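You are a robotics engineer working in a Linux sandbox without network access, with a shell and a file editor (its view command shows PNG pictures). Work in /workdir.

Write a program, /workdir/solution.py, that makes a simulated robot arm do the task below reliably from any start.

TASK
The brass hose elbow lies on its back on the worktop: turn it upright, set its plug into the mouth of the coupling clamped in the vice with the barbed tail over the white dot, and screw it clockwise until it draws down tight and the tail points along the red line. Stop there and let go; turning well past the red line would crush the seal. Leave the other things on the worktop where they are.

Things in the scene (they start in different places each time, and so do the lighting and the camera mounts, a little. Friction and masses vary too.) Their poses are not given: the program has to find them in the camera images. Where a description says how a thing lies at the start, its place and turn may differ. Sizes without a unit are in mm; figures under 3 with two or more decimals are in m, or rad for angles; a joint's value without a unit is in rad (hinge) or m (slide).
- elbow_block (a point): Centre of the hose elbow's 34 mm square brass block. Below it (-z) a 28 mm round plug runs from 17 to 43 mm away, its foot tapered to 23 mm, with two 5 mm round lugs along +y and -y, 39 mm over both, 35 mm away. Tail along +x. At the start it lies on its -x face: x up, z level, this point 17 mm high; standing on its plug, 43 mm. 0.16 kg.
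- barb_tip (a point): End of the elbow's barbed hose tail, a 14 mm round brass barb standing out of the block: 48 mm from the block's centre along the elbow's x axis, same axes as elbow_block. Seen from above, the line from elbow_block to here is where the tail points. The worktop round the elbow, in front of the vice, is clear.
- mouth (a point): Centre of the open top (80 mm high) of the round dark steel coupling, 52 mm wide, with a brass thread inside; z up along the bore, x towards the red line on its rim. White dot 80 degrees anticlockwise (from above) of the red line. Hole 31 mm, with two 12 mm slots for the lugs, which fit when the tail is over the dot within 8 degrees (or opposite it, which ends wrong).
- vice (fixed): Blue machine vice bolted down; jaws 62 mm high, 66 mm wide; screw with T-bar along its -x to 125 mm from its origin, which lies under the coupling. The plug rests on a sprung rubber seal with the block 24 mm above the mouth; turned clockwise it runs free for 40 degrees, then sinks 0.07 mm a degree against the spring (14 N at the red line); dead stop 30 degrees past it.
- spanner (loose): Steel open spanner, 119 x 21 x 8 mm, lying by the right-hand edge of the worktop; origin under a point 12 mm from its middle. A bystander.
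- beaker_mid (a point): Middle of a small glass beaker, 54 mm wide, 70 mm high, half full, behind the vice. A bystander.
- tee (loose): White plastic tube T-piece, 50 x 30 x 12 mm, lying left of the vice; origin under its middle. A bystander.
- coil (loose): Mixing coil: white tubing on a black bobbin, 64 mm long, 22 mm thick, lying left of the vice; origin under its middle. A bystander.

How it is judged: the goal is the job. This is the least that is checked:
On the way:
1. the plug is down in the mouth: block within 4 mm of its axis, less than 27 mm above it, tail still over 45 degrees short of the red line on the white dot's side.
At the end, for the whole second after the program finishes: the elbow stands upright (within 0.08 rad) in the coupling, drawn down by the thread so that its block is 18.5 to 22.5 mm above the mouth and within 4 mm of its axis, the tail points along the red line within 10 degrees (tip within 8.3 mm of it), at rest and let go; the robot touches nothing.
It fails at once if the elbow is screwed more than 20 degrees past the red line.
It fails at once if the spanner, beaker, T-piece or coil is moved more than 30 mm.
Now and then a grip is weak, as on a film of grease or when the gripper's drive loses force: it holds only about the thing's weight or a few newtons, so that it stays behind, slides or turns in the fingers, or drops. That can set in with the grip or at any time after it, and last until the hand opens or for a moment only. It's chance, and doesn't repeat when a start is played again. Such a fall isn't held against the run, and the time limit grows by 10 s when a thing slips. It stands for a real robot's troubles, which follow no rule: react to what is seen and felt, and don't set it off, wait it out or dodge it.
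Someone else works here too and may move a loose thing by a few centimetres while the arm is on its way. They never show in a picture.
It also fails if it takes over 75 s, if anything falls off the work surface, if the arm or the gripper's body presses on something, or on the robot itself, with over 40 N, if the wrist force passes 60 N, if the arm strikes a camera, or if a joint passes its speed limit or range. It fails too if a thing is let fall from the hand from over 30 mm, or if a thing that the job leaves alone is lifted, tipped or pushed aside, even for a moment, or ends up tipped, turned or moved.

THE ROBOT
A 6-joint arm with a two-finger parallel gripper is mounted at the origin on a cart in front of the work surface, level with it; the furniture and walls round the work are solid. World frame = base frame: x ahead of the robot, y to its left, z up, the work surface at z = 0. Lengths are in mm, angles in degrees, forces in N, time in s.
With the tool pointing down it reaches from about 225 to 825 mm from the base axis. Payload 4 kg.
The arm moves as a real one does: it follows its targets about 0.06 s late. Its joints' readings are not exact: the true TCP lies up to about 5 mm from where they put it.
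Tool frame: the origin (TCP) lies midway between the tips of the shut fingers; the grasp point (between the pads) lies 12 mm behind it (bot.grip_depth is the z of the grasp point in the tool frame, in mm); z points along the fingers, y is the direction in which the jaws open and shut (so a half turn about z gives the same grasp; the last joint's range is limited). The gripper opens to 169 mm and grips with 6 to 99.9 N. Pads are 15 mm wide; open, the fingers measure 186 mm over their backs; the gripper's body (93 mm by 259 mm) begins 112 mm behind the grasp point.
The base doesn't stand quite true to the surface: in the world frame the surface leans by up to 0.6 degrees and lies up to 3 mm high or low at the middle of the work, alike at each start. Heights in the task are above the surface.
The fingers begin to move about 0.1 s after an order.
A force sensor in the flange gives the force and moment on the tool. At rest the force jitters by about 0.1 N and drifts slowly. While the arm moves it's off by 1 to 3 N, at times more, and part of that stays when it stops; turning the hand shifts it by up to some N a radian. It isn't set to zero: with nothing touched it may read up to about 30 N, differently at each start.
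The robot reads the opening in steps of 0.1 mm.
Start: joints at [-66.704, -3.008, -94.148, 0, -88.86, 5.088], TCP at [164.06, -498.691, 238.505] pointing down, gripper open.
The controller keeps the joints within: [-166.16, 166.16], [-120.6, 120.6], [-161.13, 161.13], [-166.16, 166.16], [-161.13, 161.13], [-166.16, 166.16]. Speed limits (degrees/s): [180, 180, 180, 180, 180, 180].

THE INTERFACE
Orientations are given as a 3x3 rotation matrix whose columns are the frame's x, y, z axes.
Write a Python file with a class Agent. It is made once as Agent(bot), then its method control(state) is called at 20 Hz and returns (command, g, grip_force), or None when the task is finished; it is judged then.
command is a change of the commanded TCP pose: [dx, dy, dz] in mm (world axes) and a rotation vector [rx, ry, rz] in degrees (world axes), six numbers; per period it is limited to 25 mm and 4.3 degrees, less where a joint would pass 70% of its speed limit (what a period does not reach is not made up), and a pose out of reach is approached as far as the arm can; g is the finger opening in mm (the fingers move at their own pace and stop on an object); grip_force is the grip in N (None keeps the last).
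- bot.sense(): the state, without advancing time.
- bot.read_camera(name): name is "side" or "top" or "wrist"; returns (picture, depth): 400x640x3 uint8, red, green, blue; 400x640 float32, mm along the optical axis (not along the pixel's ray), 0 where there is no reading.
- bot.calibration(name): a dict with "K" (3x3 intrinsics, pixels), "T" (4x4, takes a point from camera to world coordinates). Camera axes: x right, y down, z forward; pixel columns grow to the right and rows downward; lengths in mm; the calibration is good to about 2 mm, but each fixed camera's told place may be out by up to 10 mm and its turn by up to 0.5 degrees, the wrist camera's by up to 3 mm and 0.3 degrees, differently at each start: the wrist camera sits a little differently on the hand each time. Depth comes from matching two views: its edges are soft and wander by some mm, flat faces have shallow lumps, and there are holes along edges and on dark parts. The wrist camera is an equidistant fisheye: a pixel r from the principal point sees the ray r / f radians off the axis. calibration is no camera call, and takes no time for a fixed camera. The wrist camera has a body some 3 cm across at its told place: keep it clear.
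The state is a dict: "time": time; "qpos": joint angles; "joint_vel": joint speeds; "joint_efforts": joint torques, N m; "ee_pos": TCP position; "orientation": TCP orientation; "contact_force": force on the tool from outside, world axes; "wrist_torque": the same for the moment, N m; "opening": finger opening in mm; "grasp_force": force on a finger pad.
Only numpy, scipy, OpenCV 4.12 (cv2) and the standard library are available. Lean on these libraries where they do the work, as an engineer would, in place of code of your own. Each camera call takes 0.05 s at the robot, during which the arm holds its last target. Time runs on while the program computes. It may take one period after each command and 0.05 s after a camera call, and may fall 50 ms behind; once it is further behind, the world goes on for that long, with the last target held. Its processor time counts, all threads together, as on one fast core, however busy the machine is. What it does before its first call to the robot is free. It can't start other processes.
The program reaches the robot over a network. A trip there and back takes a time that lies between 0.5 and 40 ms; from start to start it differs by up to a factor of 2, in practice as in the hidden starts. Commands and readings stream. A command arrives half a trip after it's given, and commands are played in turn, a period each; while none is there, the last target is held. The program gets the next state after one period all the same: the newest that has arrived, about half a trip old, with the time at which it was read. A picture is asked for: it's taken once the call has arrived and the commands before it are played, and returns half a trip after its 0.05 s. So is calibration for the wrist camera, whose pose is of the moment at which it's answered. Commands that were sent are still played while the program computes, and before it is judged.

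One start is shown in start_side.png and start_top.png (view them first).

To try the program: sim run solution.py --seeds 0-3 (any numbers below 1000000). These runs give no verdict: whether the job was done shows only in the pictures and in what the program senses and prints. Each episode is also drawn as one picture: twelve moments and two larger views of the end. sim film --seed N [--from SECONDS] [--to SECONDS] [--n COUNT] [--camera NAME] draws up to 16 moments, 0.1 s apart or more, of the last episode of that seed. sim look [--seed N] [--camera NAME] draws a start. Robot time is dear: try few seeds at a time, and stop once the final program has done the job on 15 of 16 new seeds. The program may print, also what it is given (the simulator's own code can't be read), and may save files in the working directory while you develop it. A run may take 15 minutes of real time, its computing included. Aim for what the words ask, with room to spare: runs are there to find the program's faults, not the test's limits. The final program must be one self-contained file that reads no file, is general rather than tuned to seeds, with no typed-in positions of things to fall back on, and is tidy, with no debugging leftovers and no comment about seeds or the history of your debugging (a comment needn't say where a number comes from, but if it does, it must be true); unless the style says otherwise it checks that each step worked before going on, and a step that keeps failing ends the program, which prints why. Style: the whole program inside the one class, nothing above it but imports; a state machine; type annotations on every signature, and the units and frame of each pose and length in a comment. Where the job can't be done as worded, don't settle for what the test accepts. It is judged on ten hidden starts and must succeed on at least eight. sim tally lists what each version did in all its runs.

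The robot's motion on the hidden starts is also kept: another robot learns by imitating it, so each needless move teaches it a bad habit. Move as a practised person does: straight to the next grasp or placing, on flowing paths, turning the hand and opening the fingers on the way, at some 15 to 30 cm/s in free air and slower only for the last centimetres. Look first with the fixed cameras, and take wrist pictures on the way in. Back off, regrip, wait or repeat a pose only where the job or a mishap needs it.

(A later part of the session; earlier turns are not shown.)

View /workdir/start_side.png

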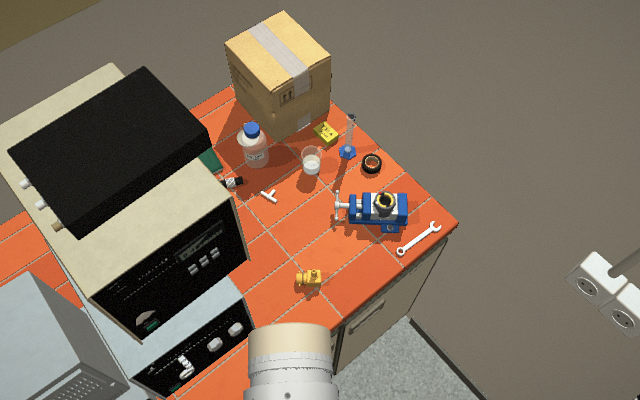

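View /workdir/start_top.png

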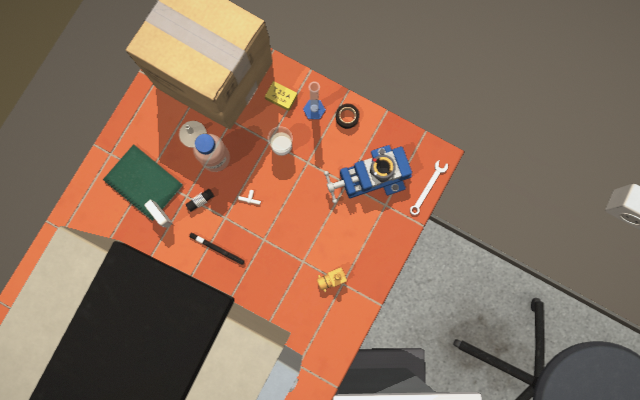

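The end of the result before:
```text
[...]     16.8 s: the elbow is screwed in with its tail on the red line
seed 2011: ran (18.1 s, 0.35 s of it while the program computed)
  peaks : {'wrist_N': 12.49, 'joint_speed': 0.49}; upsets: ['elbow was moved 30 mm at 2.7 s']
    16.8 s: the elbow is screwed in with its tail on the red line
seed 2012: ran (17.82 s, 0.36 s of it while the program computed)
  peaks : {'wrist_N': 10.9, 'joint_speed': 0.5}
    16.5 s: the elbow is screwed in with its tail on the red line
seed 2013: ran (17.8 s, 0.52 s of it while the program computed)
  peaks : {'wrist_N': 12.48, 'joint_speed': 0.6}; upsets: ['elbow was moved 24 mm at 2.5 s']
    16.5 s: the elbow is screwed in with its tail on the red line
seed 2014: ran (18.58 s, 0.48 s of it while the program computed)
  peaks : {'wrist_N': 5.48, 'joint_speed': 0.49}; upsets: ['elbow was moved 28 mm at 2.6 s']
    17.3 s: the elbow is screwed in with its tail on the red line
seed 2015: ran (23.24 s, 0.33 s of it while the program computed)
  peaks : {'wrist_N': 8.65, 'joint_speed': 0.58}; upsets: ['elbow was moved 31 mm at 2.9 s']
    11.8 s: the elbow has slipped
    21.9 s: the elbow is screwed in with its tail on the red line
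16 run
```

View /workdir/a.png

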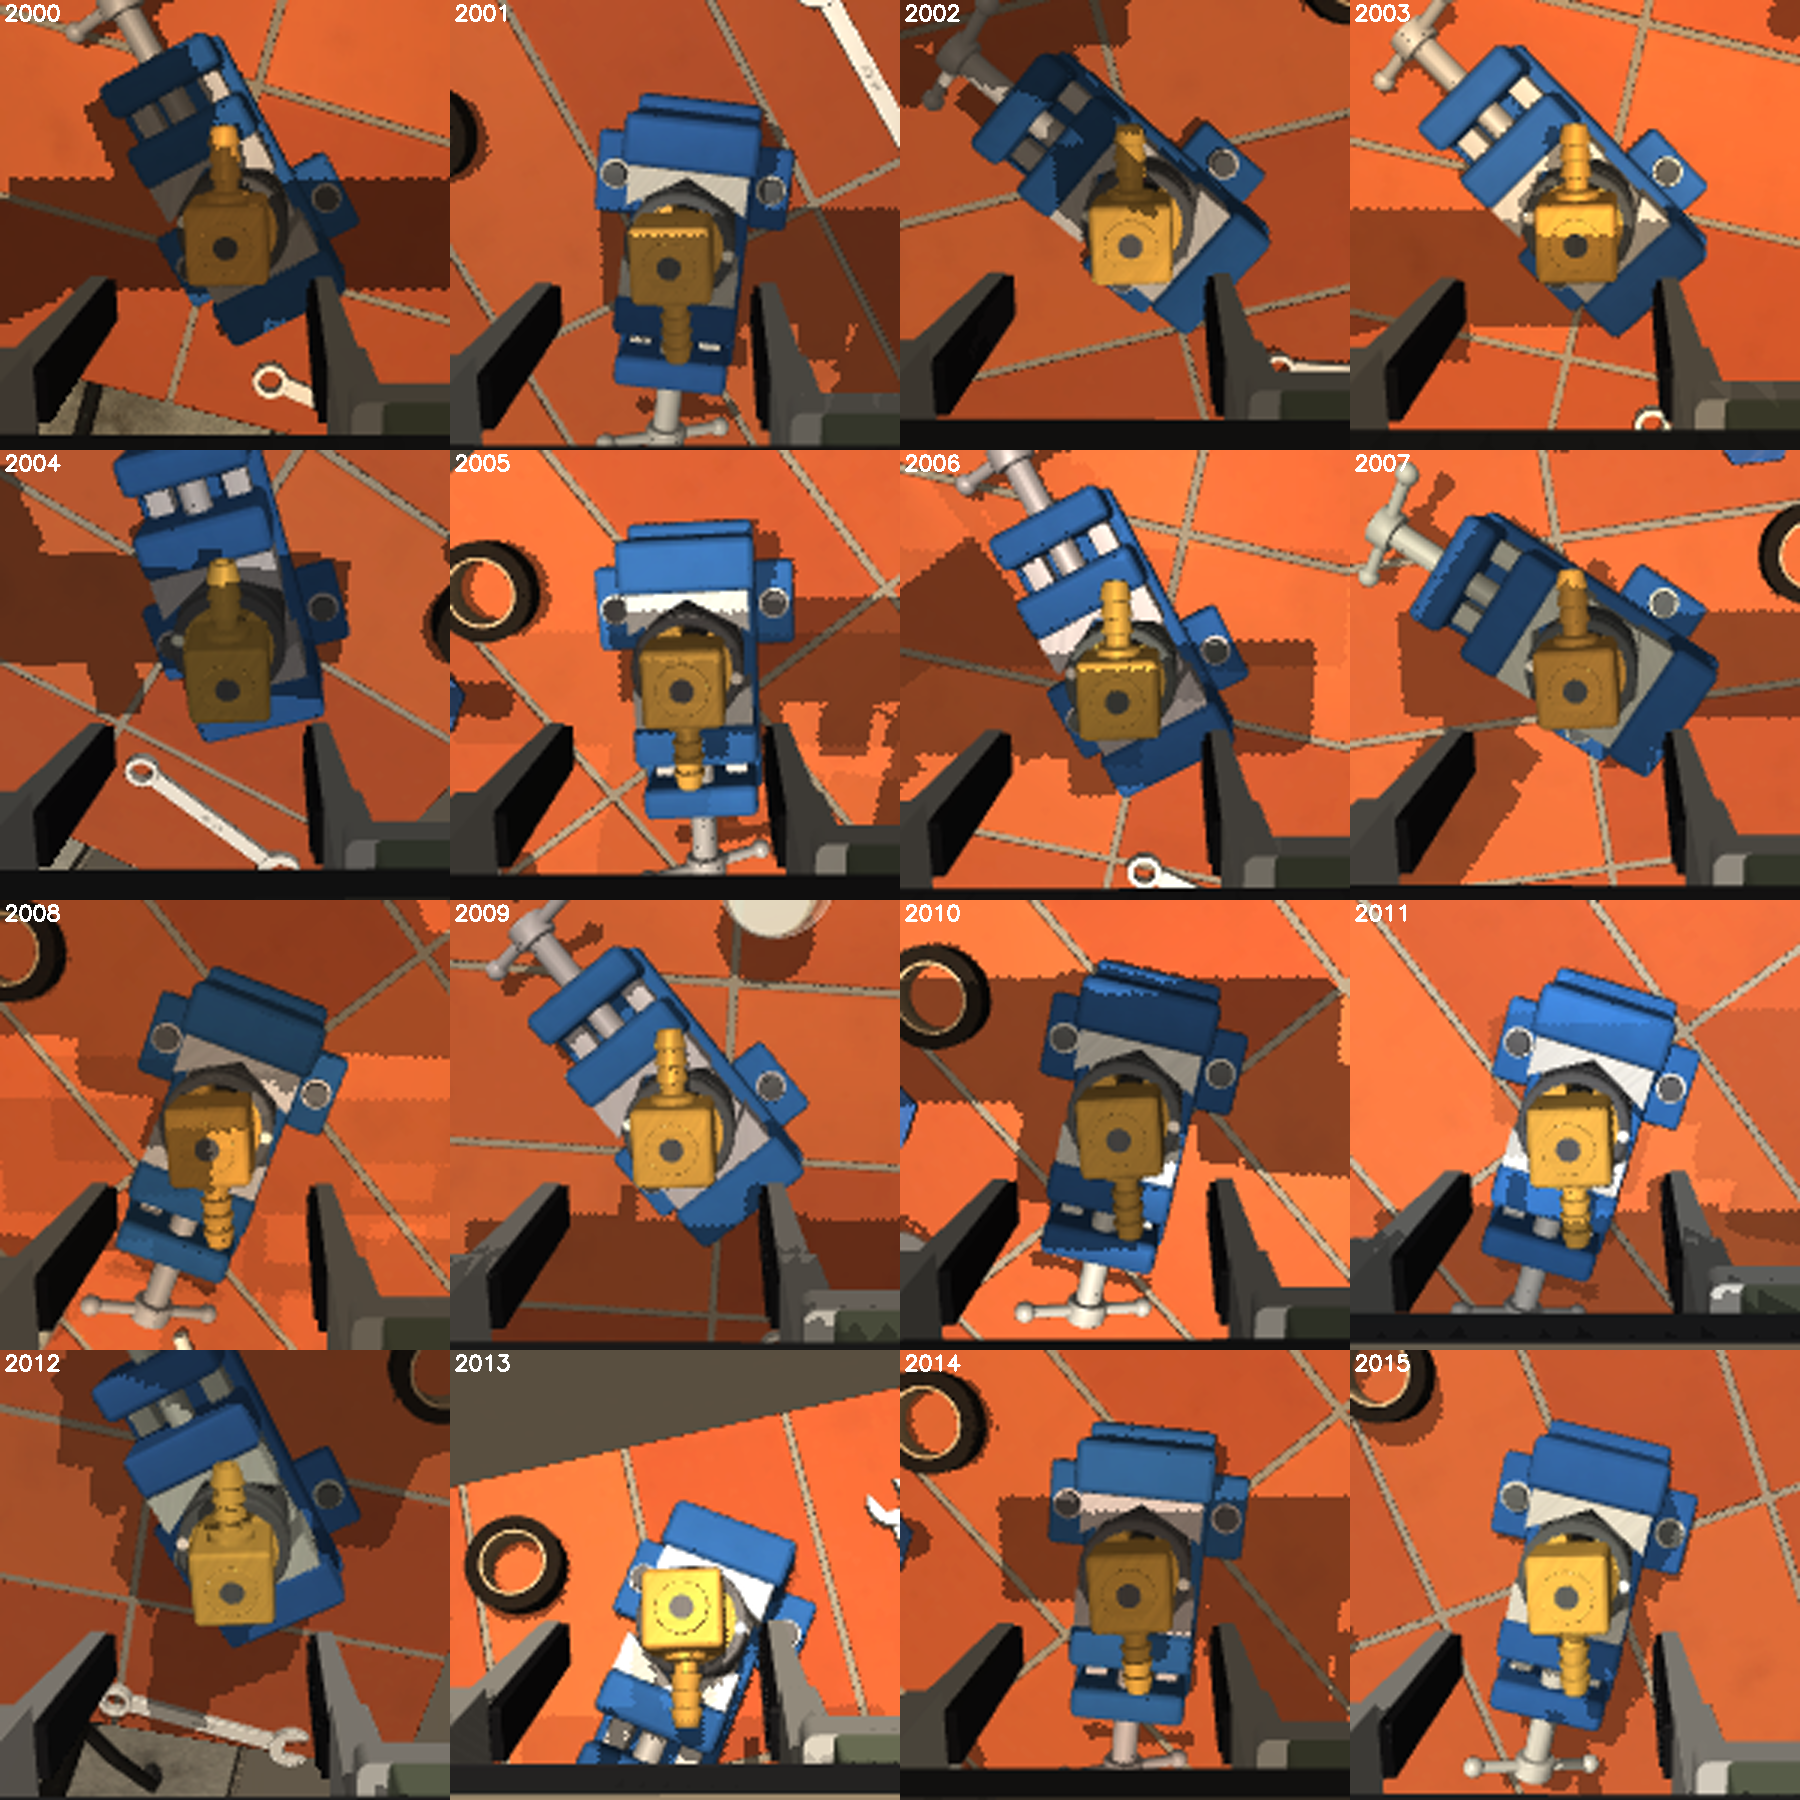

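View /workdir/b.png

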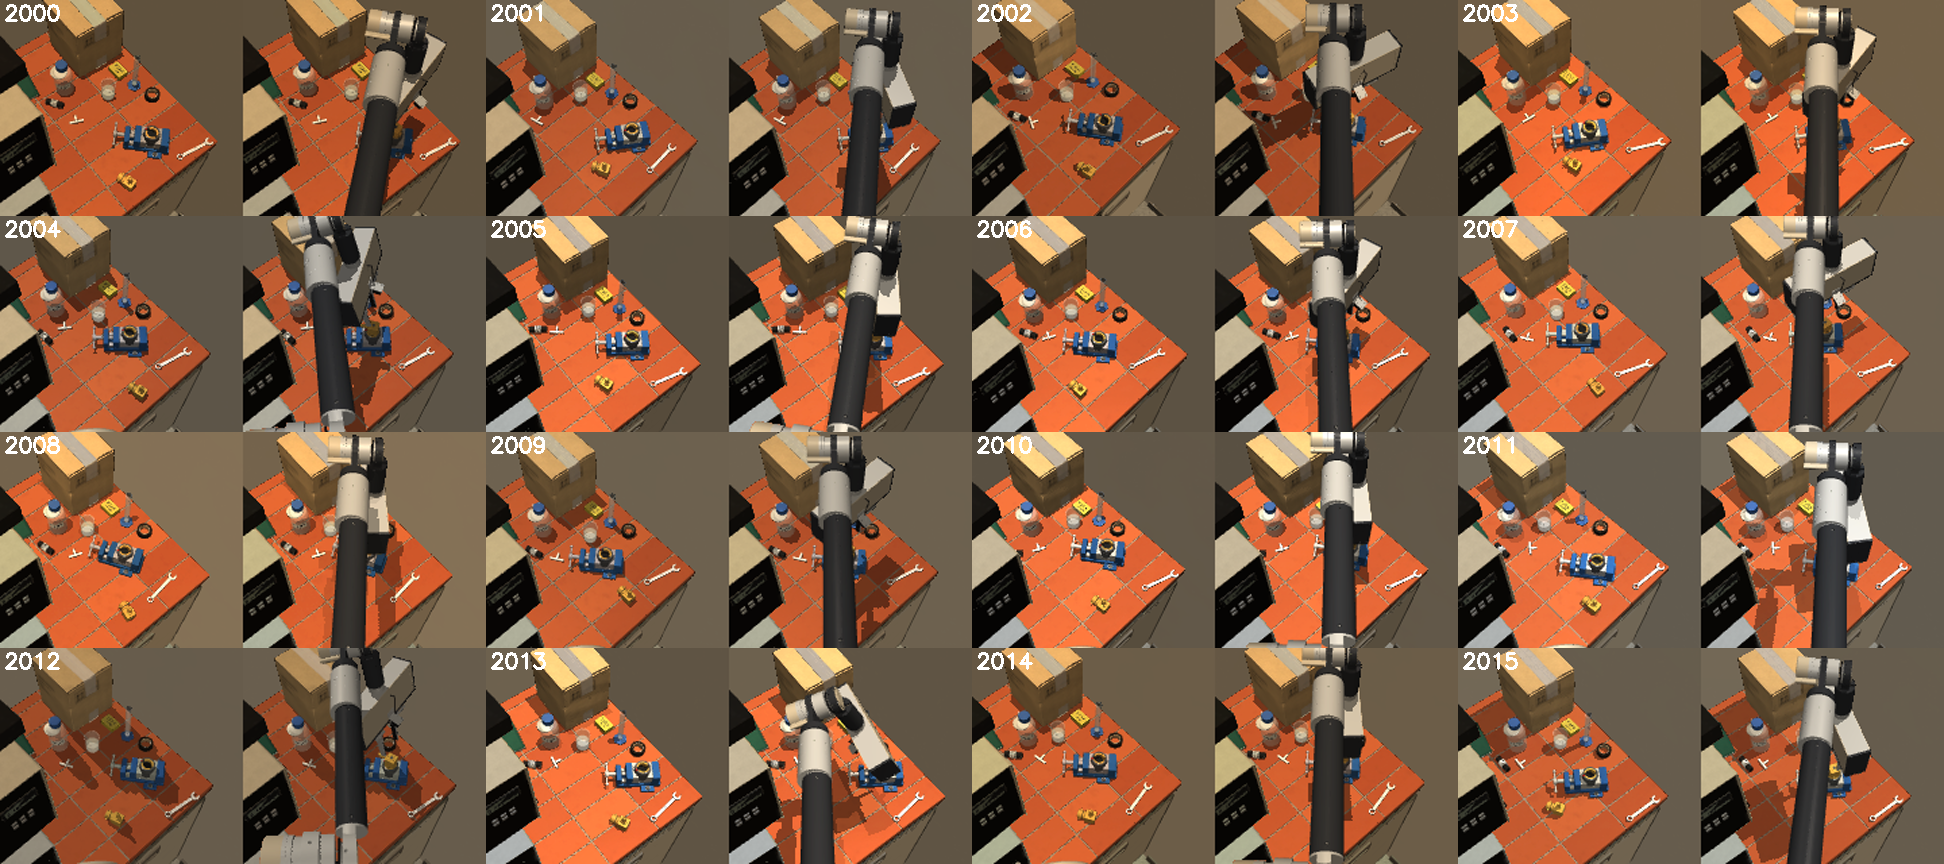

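```bash
cd /workdir; sim film --seed 2015 --from 10 --to 17.5 --n 16 --camera wrist | tee fl.txt; cp $(awk '{print $2}' fl.txt) a.png; sim tally | tail -12; grep -nE "seed|debug|TODO" solution.py
```

View /workdir/a.png

```text
picture: /workdir/pics/part_1_2015.png
version 8, dbg.py: 12 runs, on seeds 4,24,28,56,100-107; peak wrist force 16 N, highest fall 0 mm, largest shift of a thing to be left alone 0 mm
version 9, dbg2.py: 1 runs, on seeds 108; peak wrist force 11 N, highest fall 6 mm, largest shift of a thing to be left alone 0 mm
version 10, dbg2.py: 1 runs, on seeds 109; peak wrist force 12 N, highest fall 0 mm, largest shift of a thing to be left alone 0 mm
version 11, dbg2.py: 1 runs, on seeds 110; peak wrist force 4 N, highest fall 31 mm, largest shift of a thing to be left alone 0 mm
version 12, dbg2.py: 1 runs, on seeds 111; peak wrist force 12 N, highest fall 8 mm, largest shift of a thing to be left alone 0 mm
version 13, dbg2.py: 1 runs, on seeds 112; peak wrist force 14 N, highest fall 11 mm, largest shift of a thing to be left alone 0 mm
version 14, dbg2.py: 3 runs, on seeds 110,113-114; peak wrist force 12 N, highest fall 915 mm, largest shift of a thing to be left alone 916 mm
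version 15, dbg.py: 1 runs, on seeds 20; peak wrist force 14 N, highest fall 0 mm, largest shift of a thing to be left alone 0 mm
version 16, dbg2.py: 1 runs, on seeds 115; peak wrist force 12 N, highest fall 0 mm, largest shift of a thing to be left alone 0 mm
version 17, dbg2.py: 1 runs, on seeds 116; peak wrist force 12 N, highest fall 0 mm, largest shift of a thing to be left alone 0 mm
version 18, dbg2.py: 1 runs, on seeds 117; peak wrist force 6 N, highest fall 0 mm, largest shift of a thing to be left alone 0 mm
version 19, solution.py as it stands: 16 runs, on seeds 2000-2015; peak wrist force 16 N, highest fall 0 mm, largest shift of a thing to be left alone 2 mm
```

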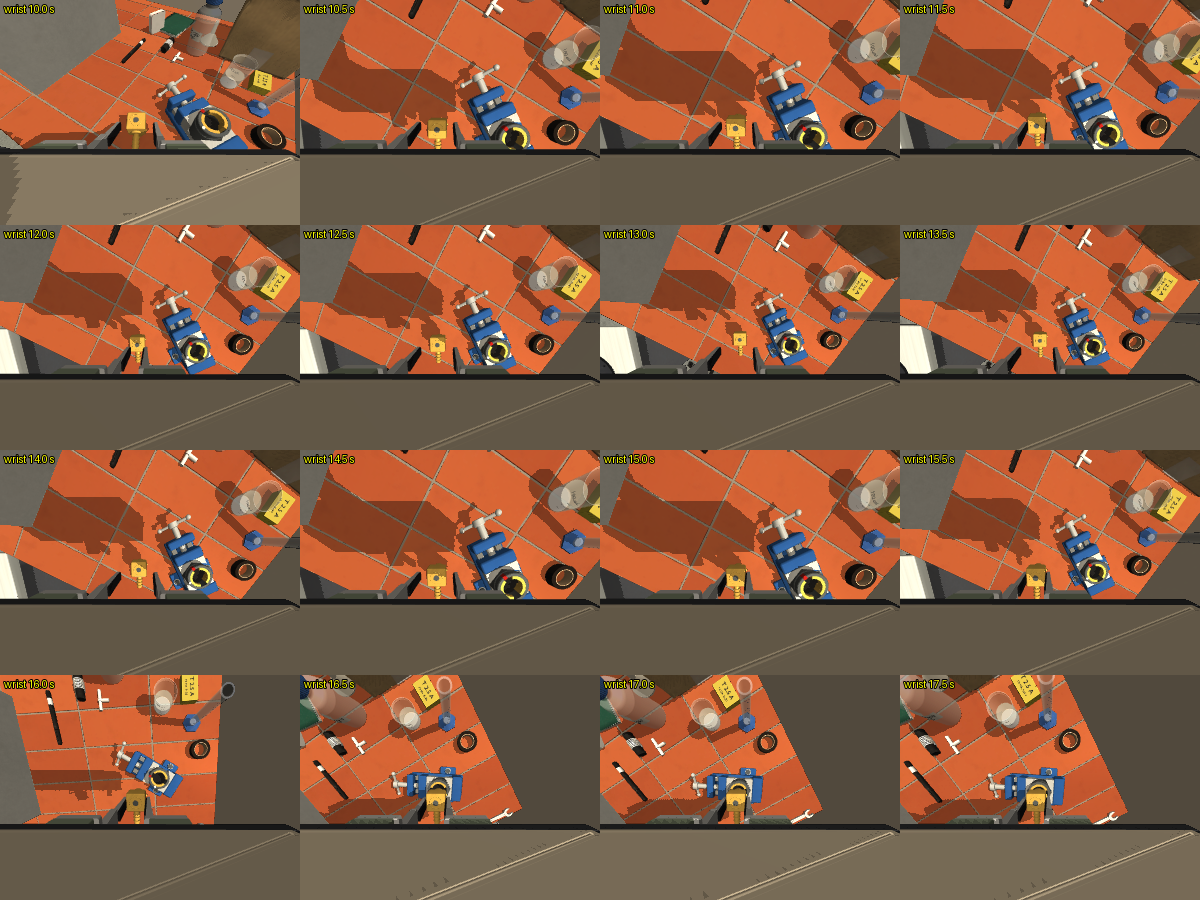

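```bash
cd /workdir; sim tally | head -9 | cut -c1-200; cat > df.py <<'E'
import subprocess,cv2,numpy as np
def fr(s,a,b,n):
    o=subprocess.run(f'sim film --seed {s} --from {a} --to {b} --n {n} --camera top',shell=True,capture_output=True,text=True).stdout
    return cv2.imread(o.split()[-1])
T=[]
for s in range(2000,2016):
    I=fr(s,0,17,2)
    if s==2000:print(I.shape)
    w=I.shape[0]*4//3;a,b=I[:,:w],I[:,w:2*w]
    d=cv2.cvtColor(a,6).astype(float)-cv2.cvtColor(b,6)
    t=cv2.resize(np.clip(128+2*d,0,255).astype('u1'),(480,360));cv2.putText(t,str(s),(4,350),0,.7,255,2);T.append(t)
cv2.imwrite('a.png',np.vstack([np.hstack(T[i:i+4]) for i in range(0,16,4)]))
E
python3 df.py
```

View /workdir/a.png

```text
versions 1-7: 18 runs
version 8, dbg.py: 12 runs, on seeds 4,24,28,56,100-107; peak wrist force 16 N, highest fall 0 mm, largest shift of a thing to be left alone 0 mm
version 9, dbg2.py: 1 runs, on seeds 108; peak wrist force 11 N, highest fall 6 mm, largest shift of a thing to be left alone 0 mm
version 10, dbg2.py: 1 runs, on seeds 109; peak wrist force 12 N, highest fall 0 mm, largest shift of a thing to be left alone 0 mm
version 11, dbg2.py: 1 runs, on seeds 110; peak wrist force 4 N, highest fall 31 mm, largest shift of a thing to be left alone 0 mm
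version 12, dbg2.py: 1 runs, on seeds 111; peak wrist force 12 N, highest fall 8 mm, largest shift of a thing to be left alone 0 mm
version 13, dbg2.py: 1 runs, on seeds 112; peak wrist force 14 N, highest fall 11 mm, largest shift of a thing to be left alone 0 mm
version 14, dbg2.py: 3 runs, on seeds 110,113-114; peak wrist force 12 N, highest fall 915 mm, largest shift of a thing to be left alone 916 mm
version 15, dbg.py: 1 runs, on seeds 20; peak wrist force 14 N, highest fall 0 mm, largest shift of a thing to be left alone 0 mm
(450, 1200, 3)
```

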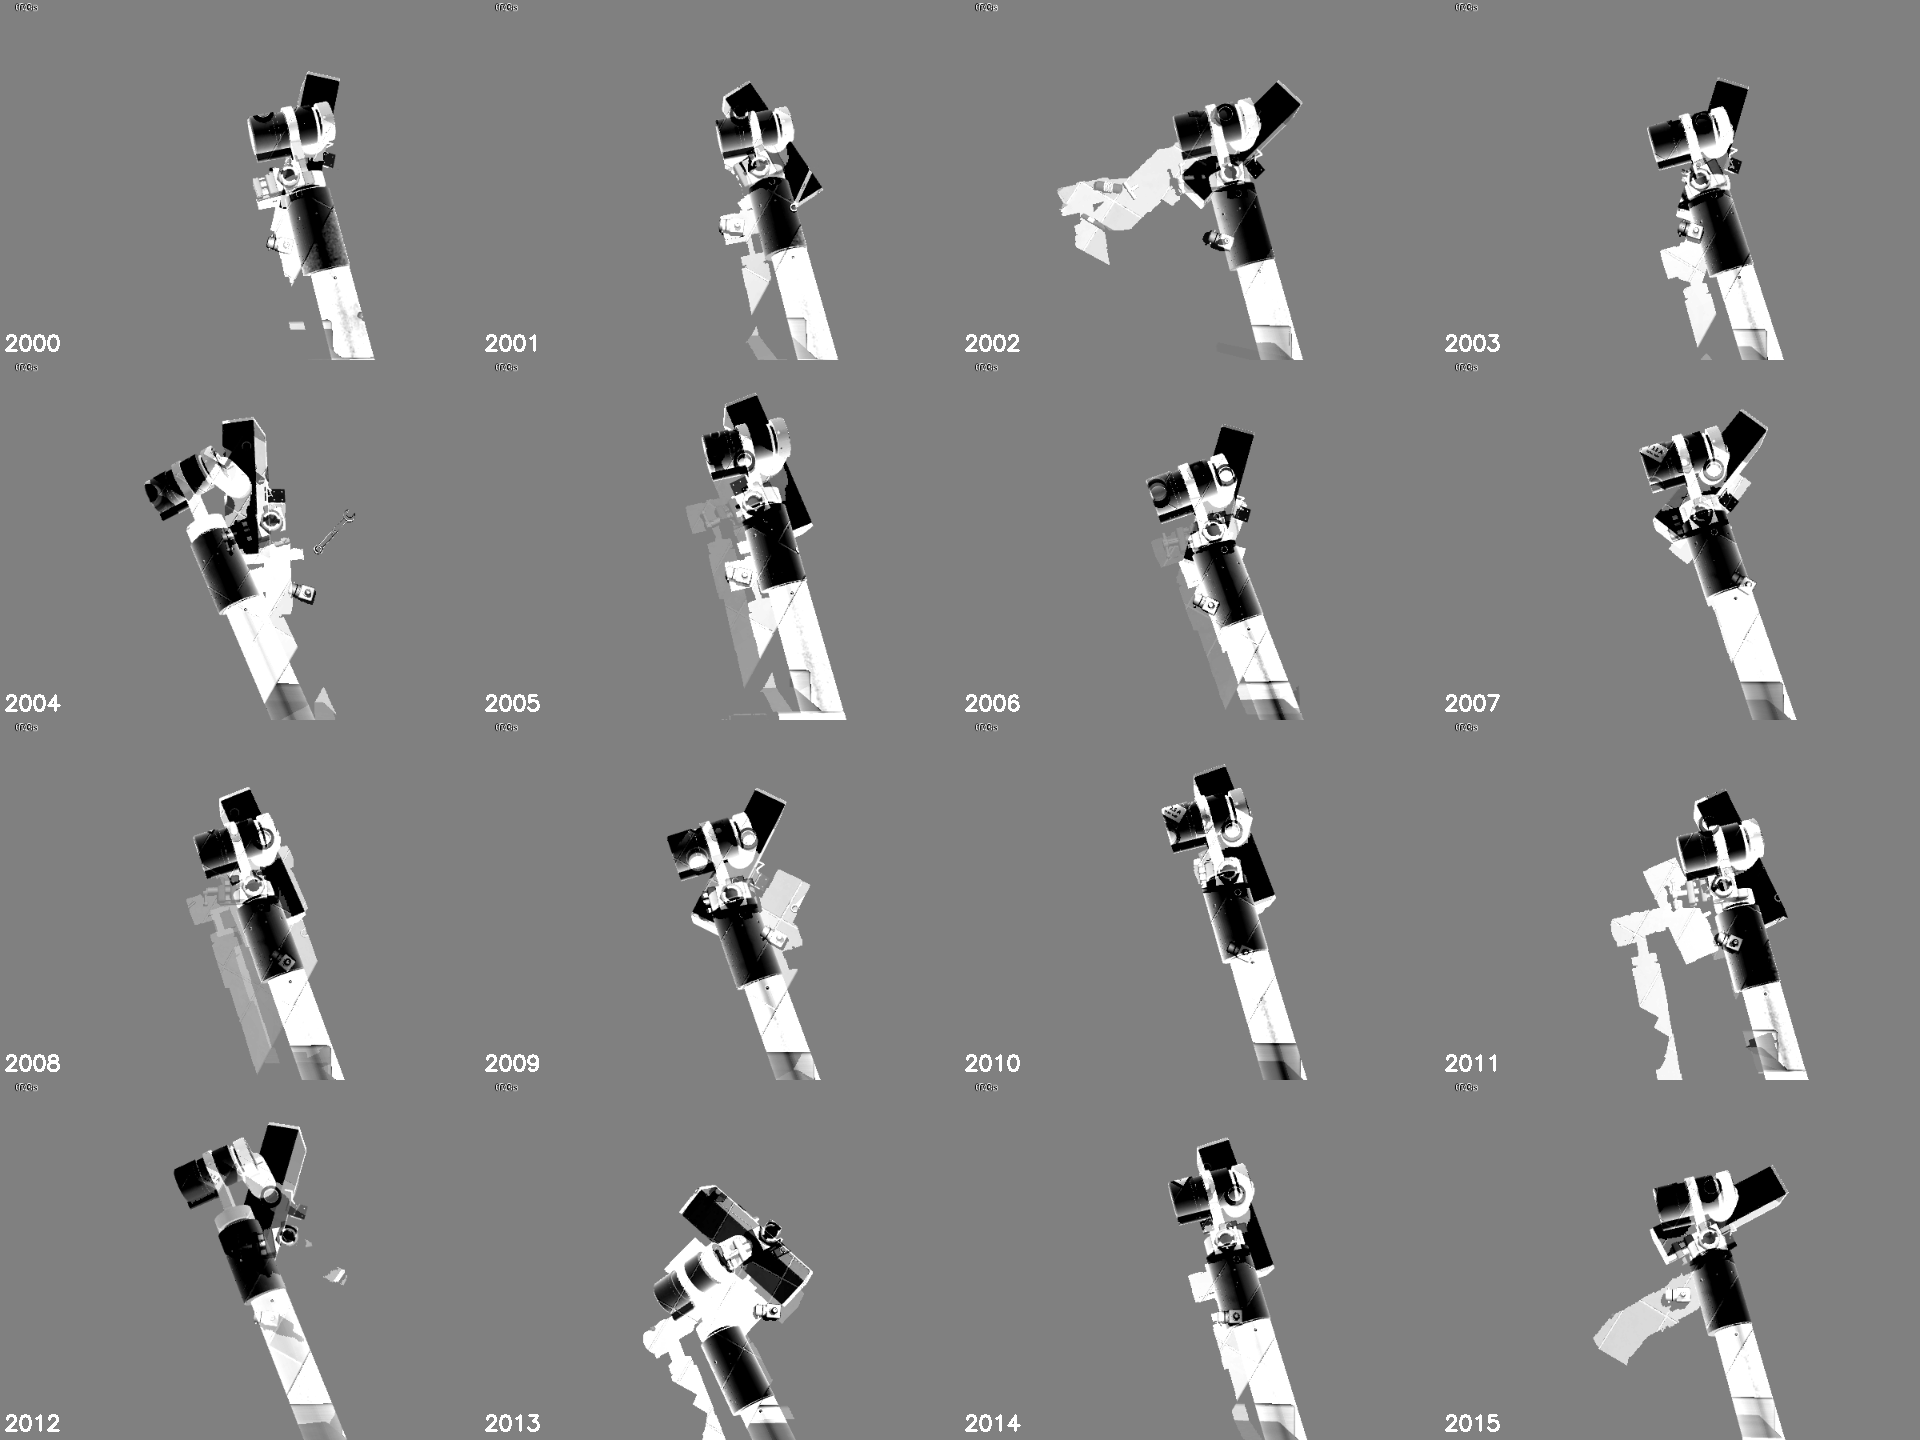

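```bash
cd /workdir; cp $(sim film --seed 2004 --from 3.4 --to 6.4 --n 16 --camera top | awk '{print $2}') a.png;  cp $(sim film --seed 2004 --from 3.6 --to 5.7 --n 4 --camera wrist | awk '{print $2}') b.png
```

View /workdir/a.png

View /workdir/b.png

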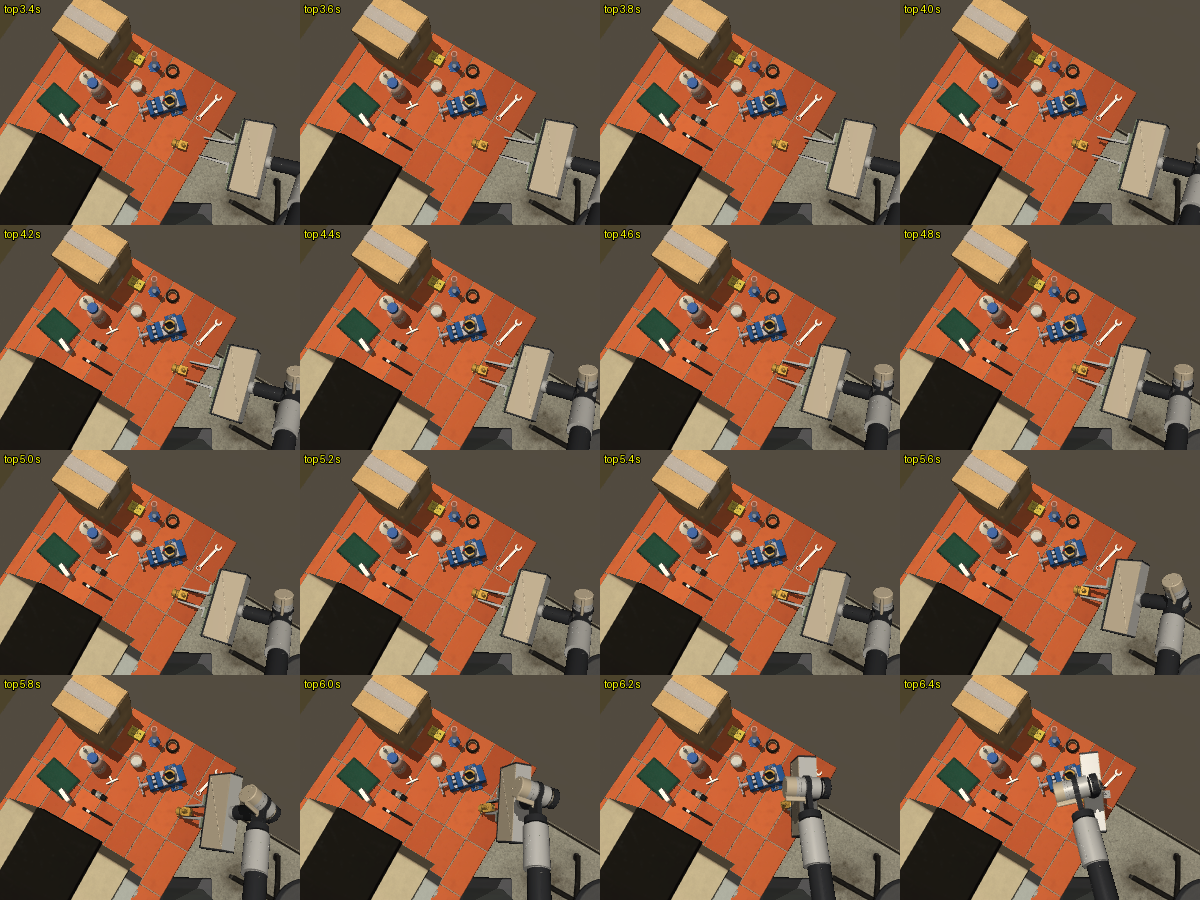

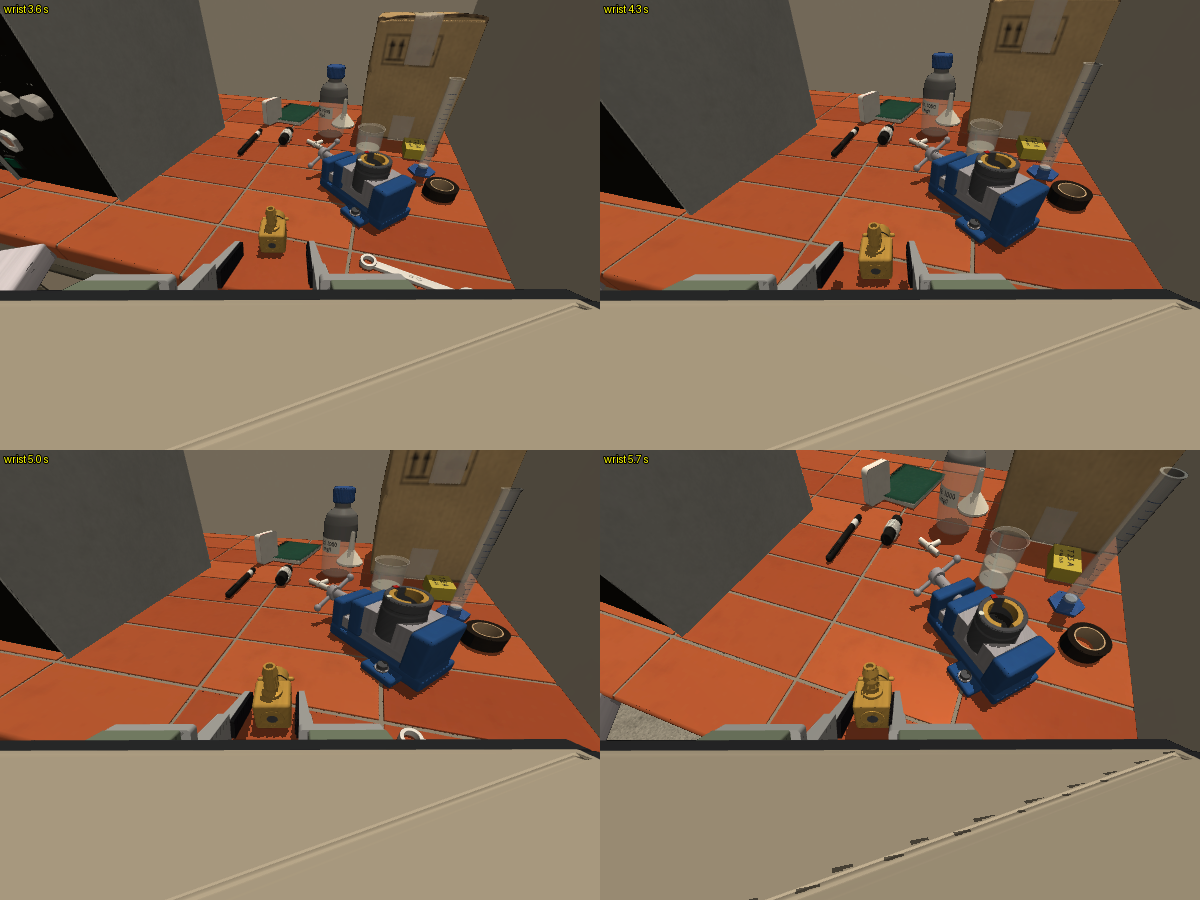

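```bash
cd /workdir && cat df.py; sim tally | tail -30; sim film --help 2>&1 | head -20
```

```text
import subprocess,cv2,numpy as np
def fr(s,a,b,n):
    o=subprocess.run(f'sim film --seed {s} --from {a} --to {b} --n {n} --camera top',shell=True,capture_output=True,text=True).stdout
    return cv2.imread(o.split()[-1])
T=[]
for s in range(2000,2016):
    I=fr(s,0,17,2)
    if s==2000:print(I.shape)
    w=I.shape[0]*4//3;a,b=I[:,:w],I[:,w:2*w]
    d=cv2.cvtColor(a,6).astype(float)-cv2.cvtColor(b,6)
    t=cv2.resize(np.clip(128+2*d,0,255).astype('u1'),(480,360));cv2.putText(t,str(s),(4,350),0,.7,255,2);T.append(t)
cv2.imwrite('a.png',np.vstack([np.hstack(T[i:i+4]) for i in range(0,16,4)]))
versions 1-7: 18 runs
version 8, dbg.py: 12 runs, on seeds 4,24,28,56,100-107; peak wrist force 16 N, highest fall 0 mm, largest shift of a thing to be left alone 0 mm
version 9, dbg2.py: 1 runs, on seeds 108; peak wrist force 11 N, highest fall 6 mm, largest shift of a thing to be left alone 0 mm
version 10, dbg2.py: 1 runs, on seeds 109; peak wrist force 12 N, highest fall 0 mm, largest shift of a thing to be left alone 0 mm
version 11, dbg2.py: 1 runs, on seeds 110; peak wrist force 4 N, highest fall 31 mm, largest shift of a thing to be left alone 0 mm
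version 12, dbg2.py: 1 runs, on seeds 111; peak wrist force 12 N, highest fall 8 mm, largest shift of a thing to be left alone 0 mm
version 13, dbg2.py: 1 runs, on seeds 112; peak wrist force 14 N, highest fall 11 mm, largest shift of a thing to be left alone 0 mm
version 14, dbg2.py: 3 runs, on seeds 110,113-114; peak wrist force 12 N, highest fall 915 mm, largest shift of a thing to be left alone 916 mm
version 15, dbg.py: 1 runs, on seeds 20; peak wrist force 14 N, highest fall 0 mm, largest shift of a thing to be left alone 0 mm
version 16, dbg2.py: 1 runs, on seeds 115; peak wrist force 12 N, highest fall 0 mm, largest shift of a thing to be left alone 0 mm
version 17, dbg2.py: 1 runs, on seeds 116; peak wrist force 12 N, highest fall 0 mm, largest shift of a thing to be left alone 0 mm
version 18, dbg2.py: 1 runs, on seeds 117; peak wrist force 6 N, highest fall 0 mm, largest shift of a thing to be left alone 0 mm
version 19, solution.py as it stands: 16 runs, on seeds 2000-2015; peak wrist force 16 N, highest fall 0 mm, largest shift of a thing to be left alone 2 mm
usage: sim film [-h] [--seed SEED] [--from START] [--to STOP] [--n N]
                [--camera CAMERA]

options:
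  -h, --help       show this help message and exit
  --seed SEED
  --from START
  --to STOP
  --n N
  --camera CAMERA
```

```bash
cd /workdir && cat > df2.py <<'E'
import subprocess,cv2,numpy as np
def fr(s,a,b,n):
    o=subprocess.run(f'sim film --seed {s} --from {a} --to {b} --n {n} --camera top',shell=True,capture_output=True,text=True).stdout
    return cv2.imread(o.split()[-1])
T=[]
for t1 in (0.5,1,2,2.6,3.2,4,5,6,8,11,14,17):
    I=fr(2004,0,t1,2)
    w=I.shape[0]*4//3;a,b=I[:,:w],I[:,w:2*w]
    d=cv2.cvtColor(a,6).astype(float)-cv2.cvtColor(b,6)
    t=np.clip(128+2*d,0,255).astype('u1');cv2.putText(t,str(t1),(4,440),0,.7,255,2);T.append(t)
cv2.imwrite('a.png',np.vstack([np.hstack(T[i:i+3]) for i in range(0,12,3)]))
E
python3 df2.py
```

View /workdir/a.png

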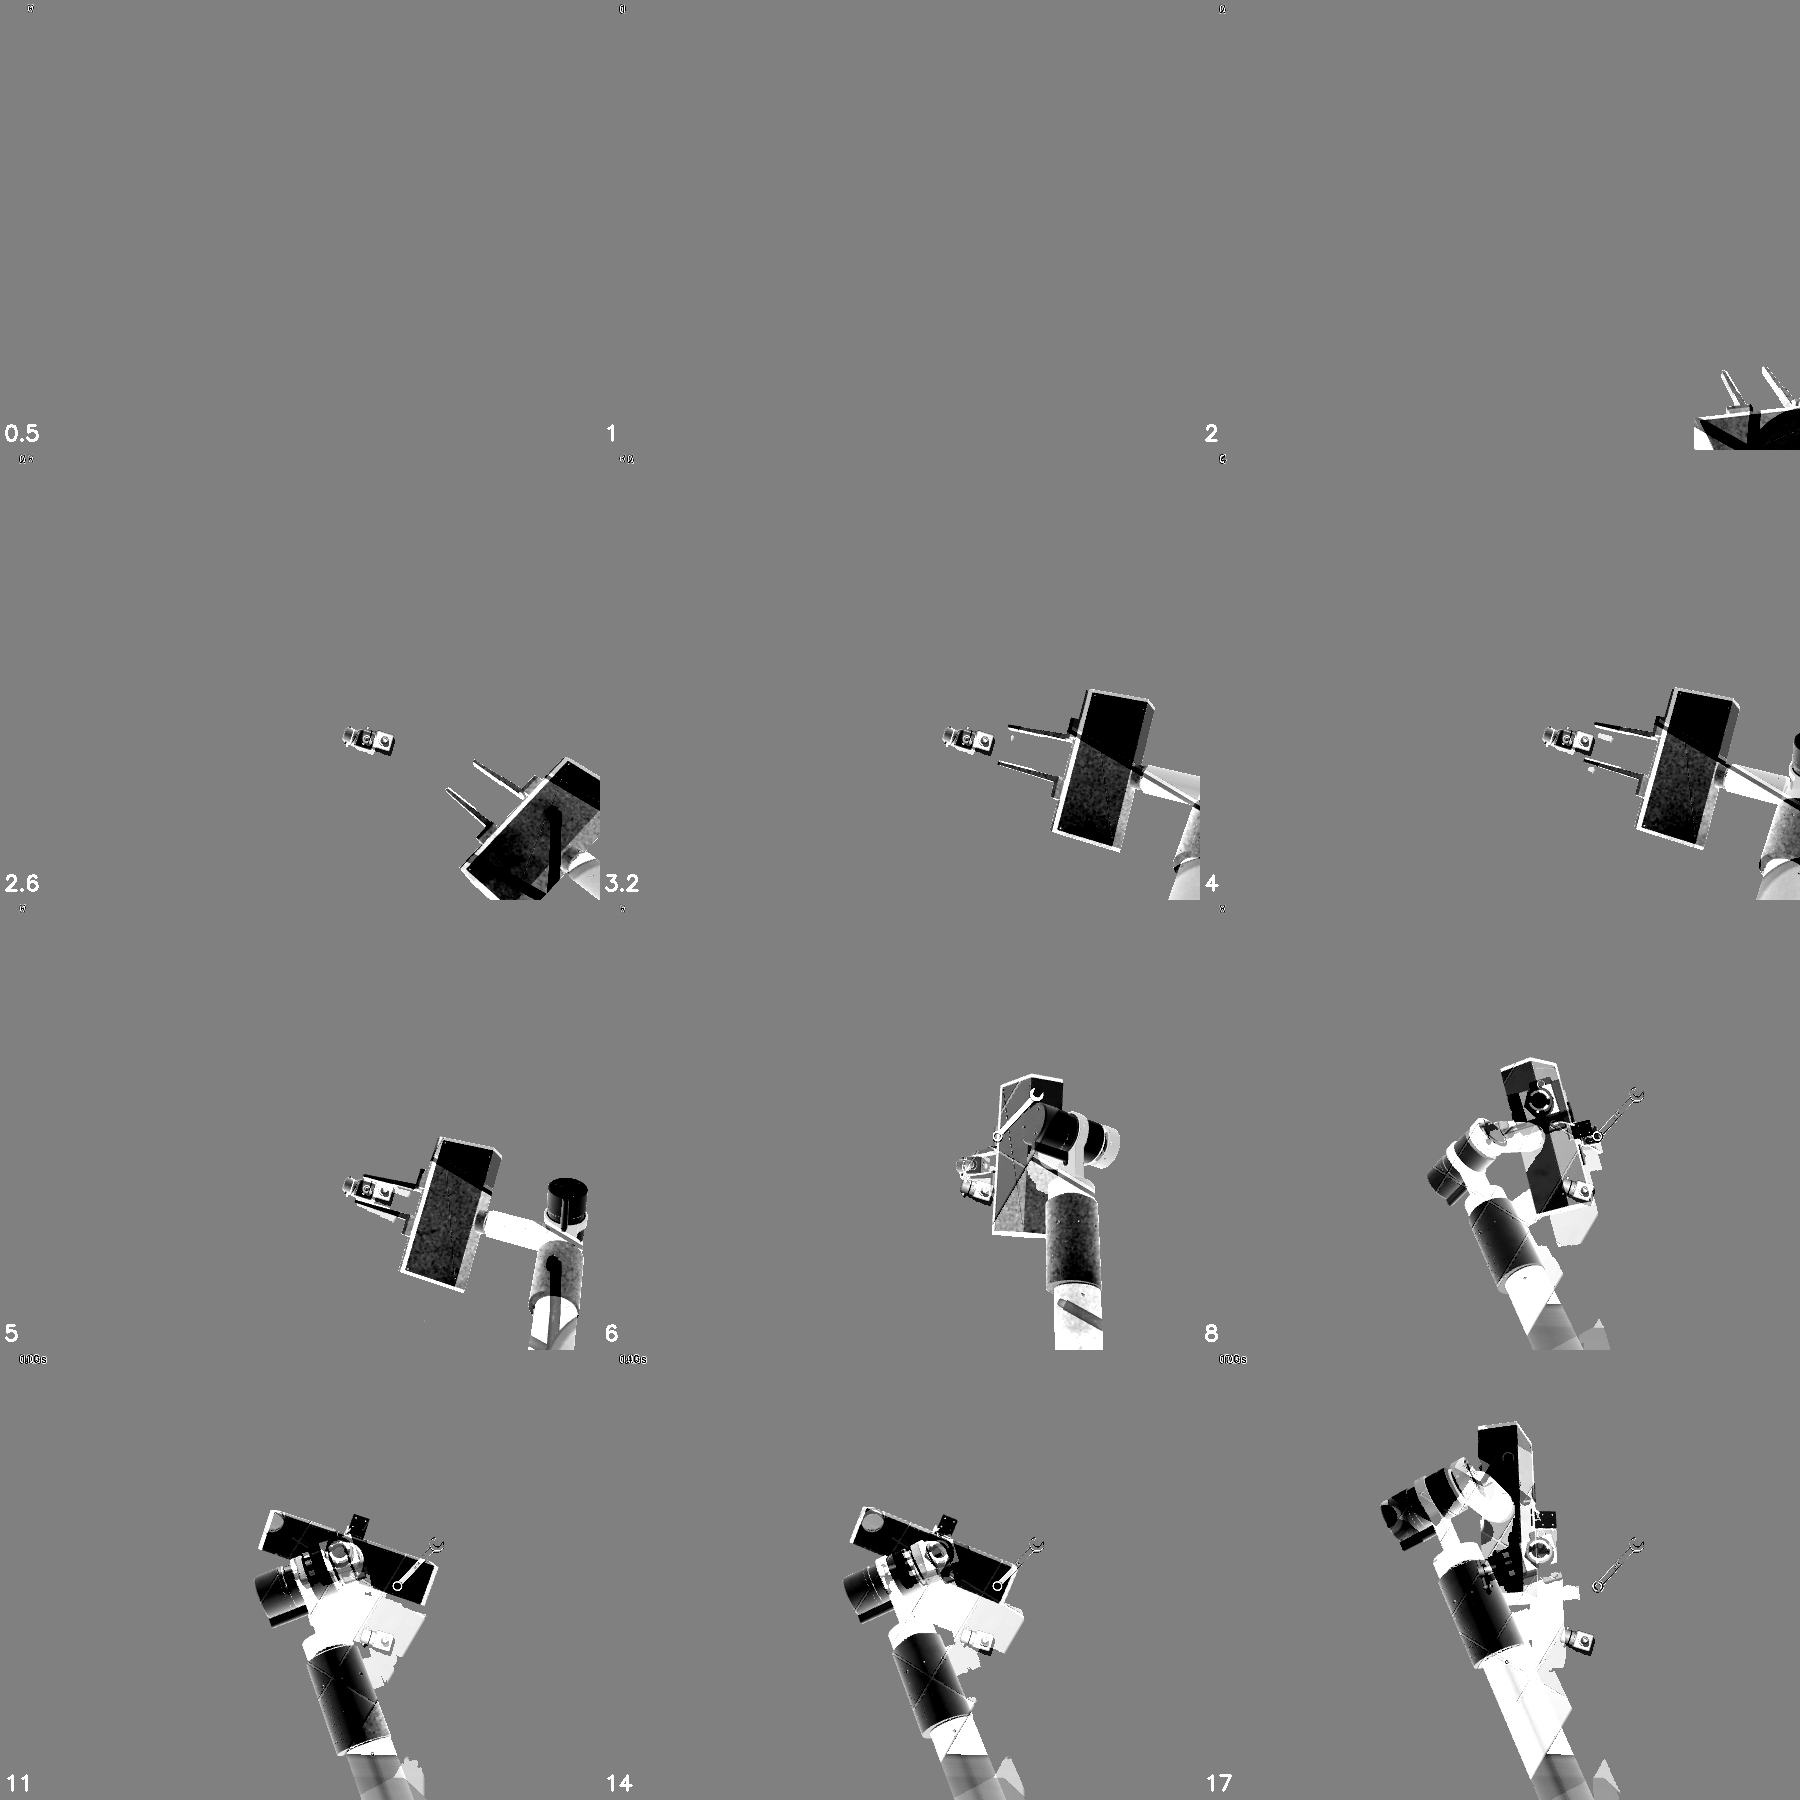

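```bash
cd /workdir && cp $(sim film --seed 2004 --from 5.6 --to 8 --n 16 --camera side | tail -1 | awk '{print $NF}') a.png; cp $(sim film --seed 2004 --from 5.6 --to 8 --n 16 --camera top | tail -1| awk '{print $NF}') b.png
```

View /workdir/a.png

View /workdir/b.png

```bash
cd /workdir && sed -n 1,560p solution.py
```

```bash
cd /workdir && sed -n '560,$p' solution.py
```

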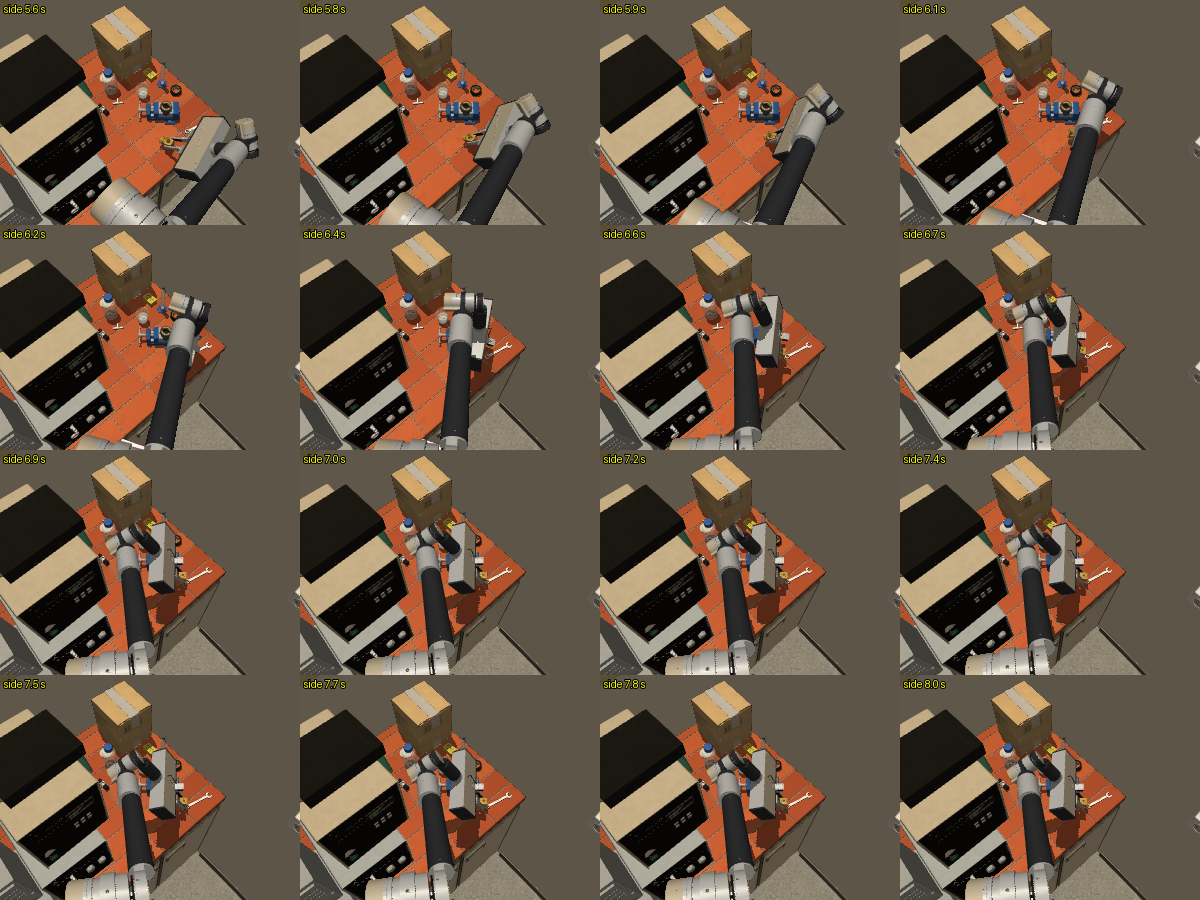

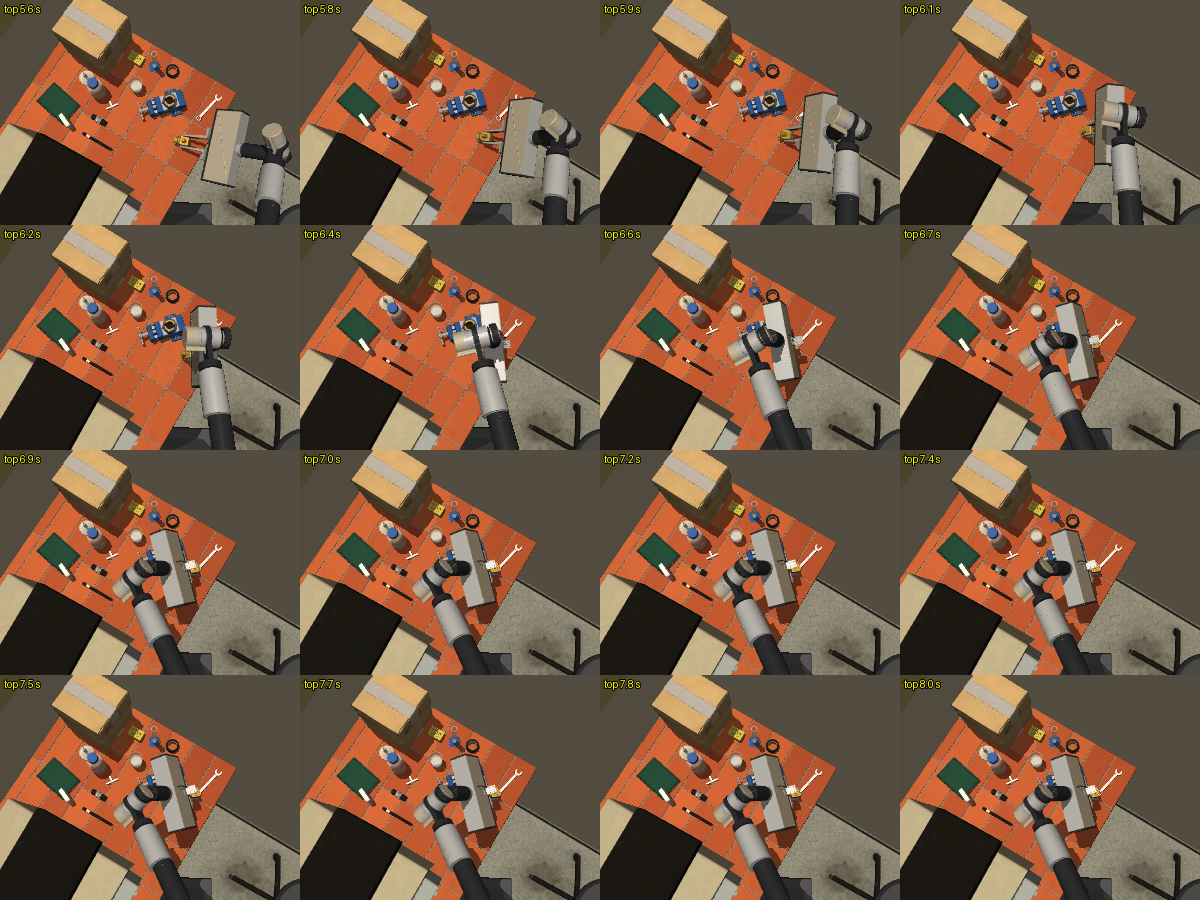

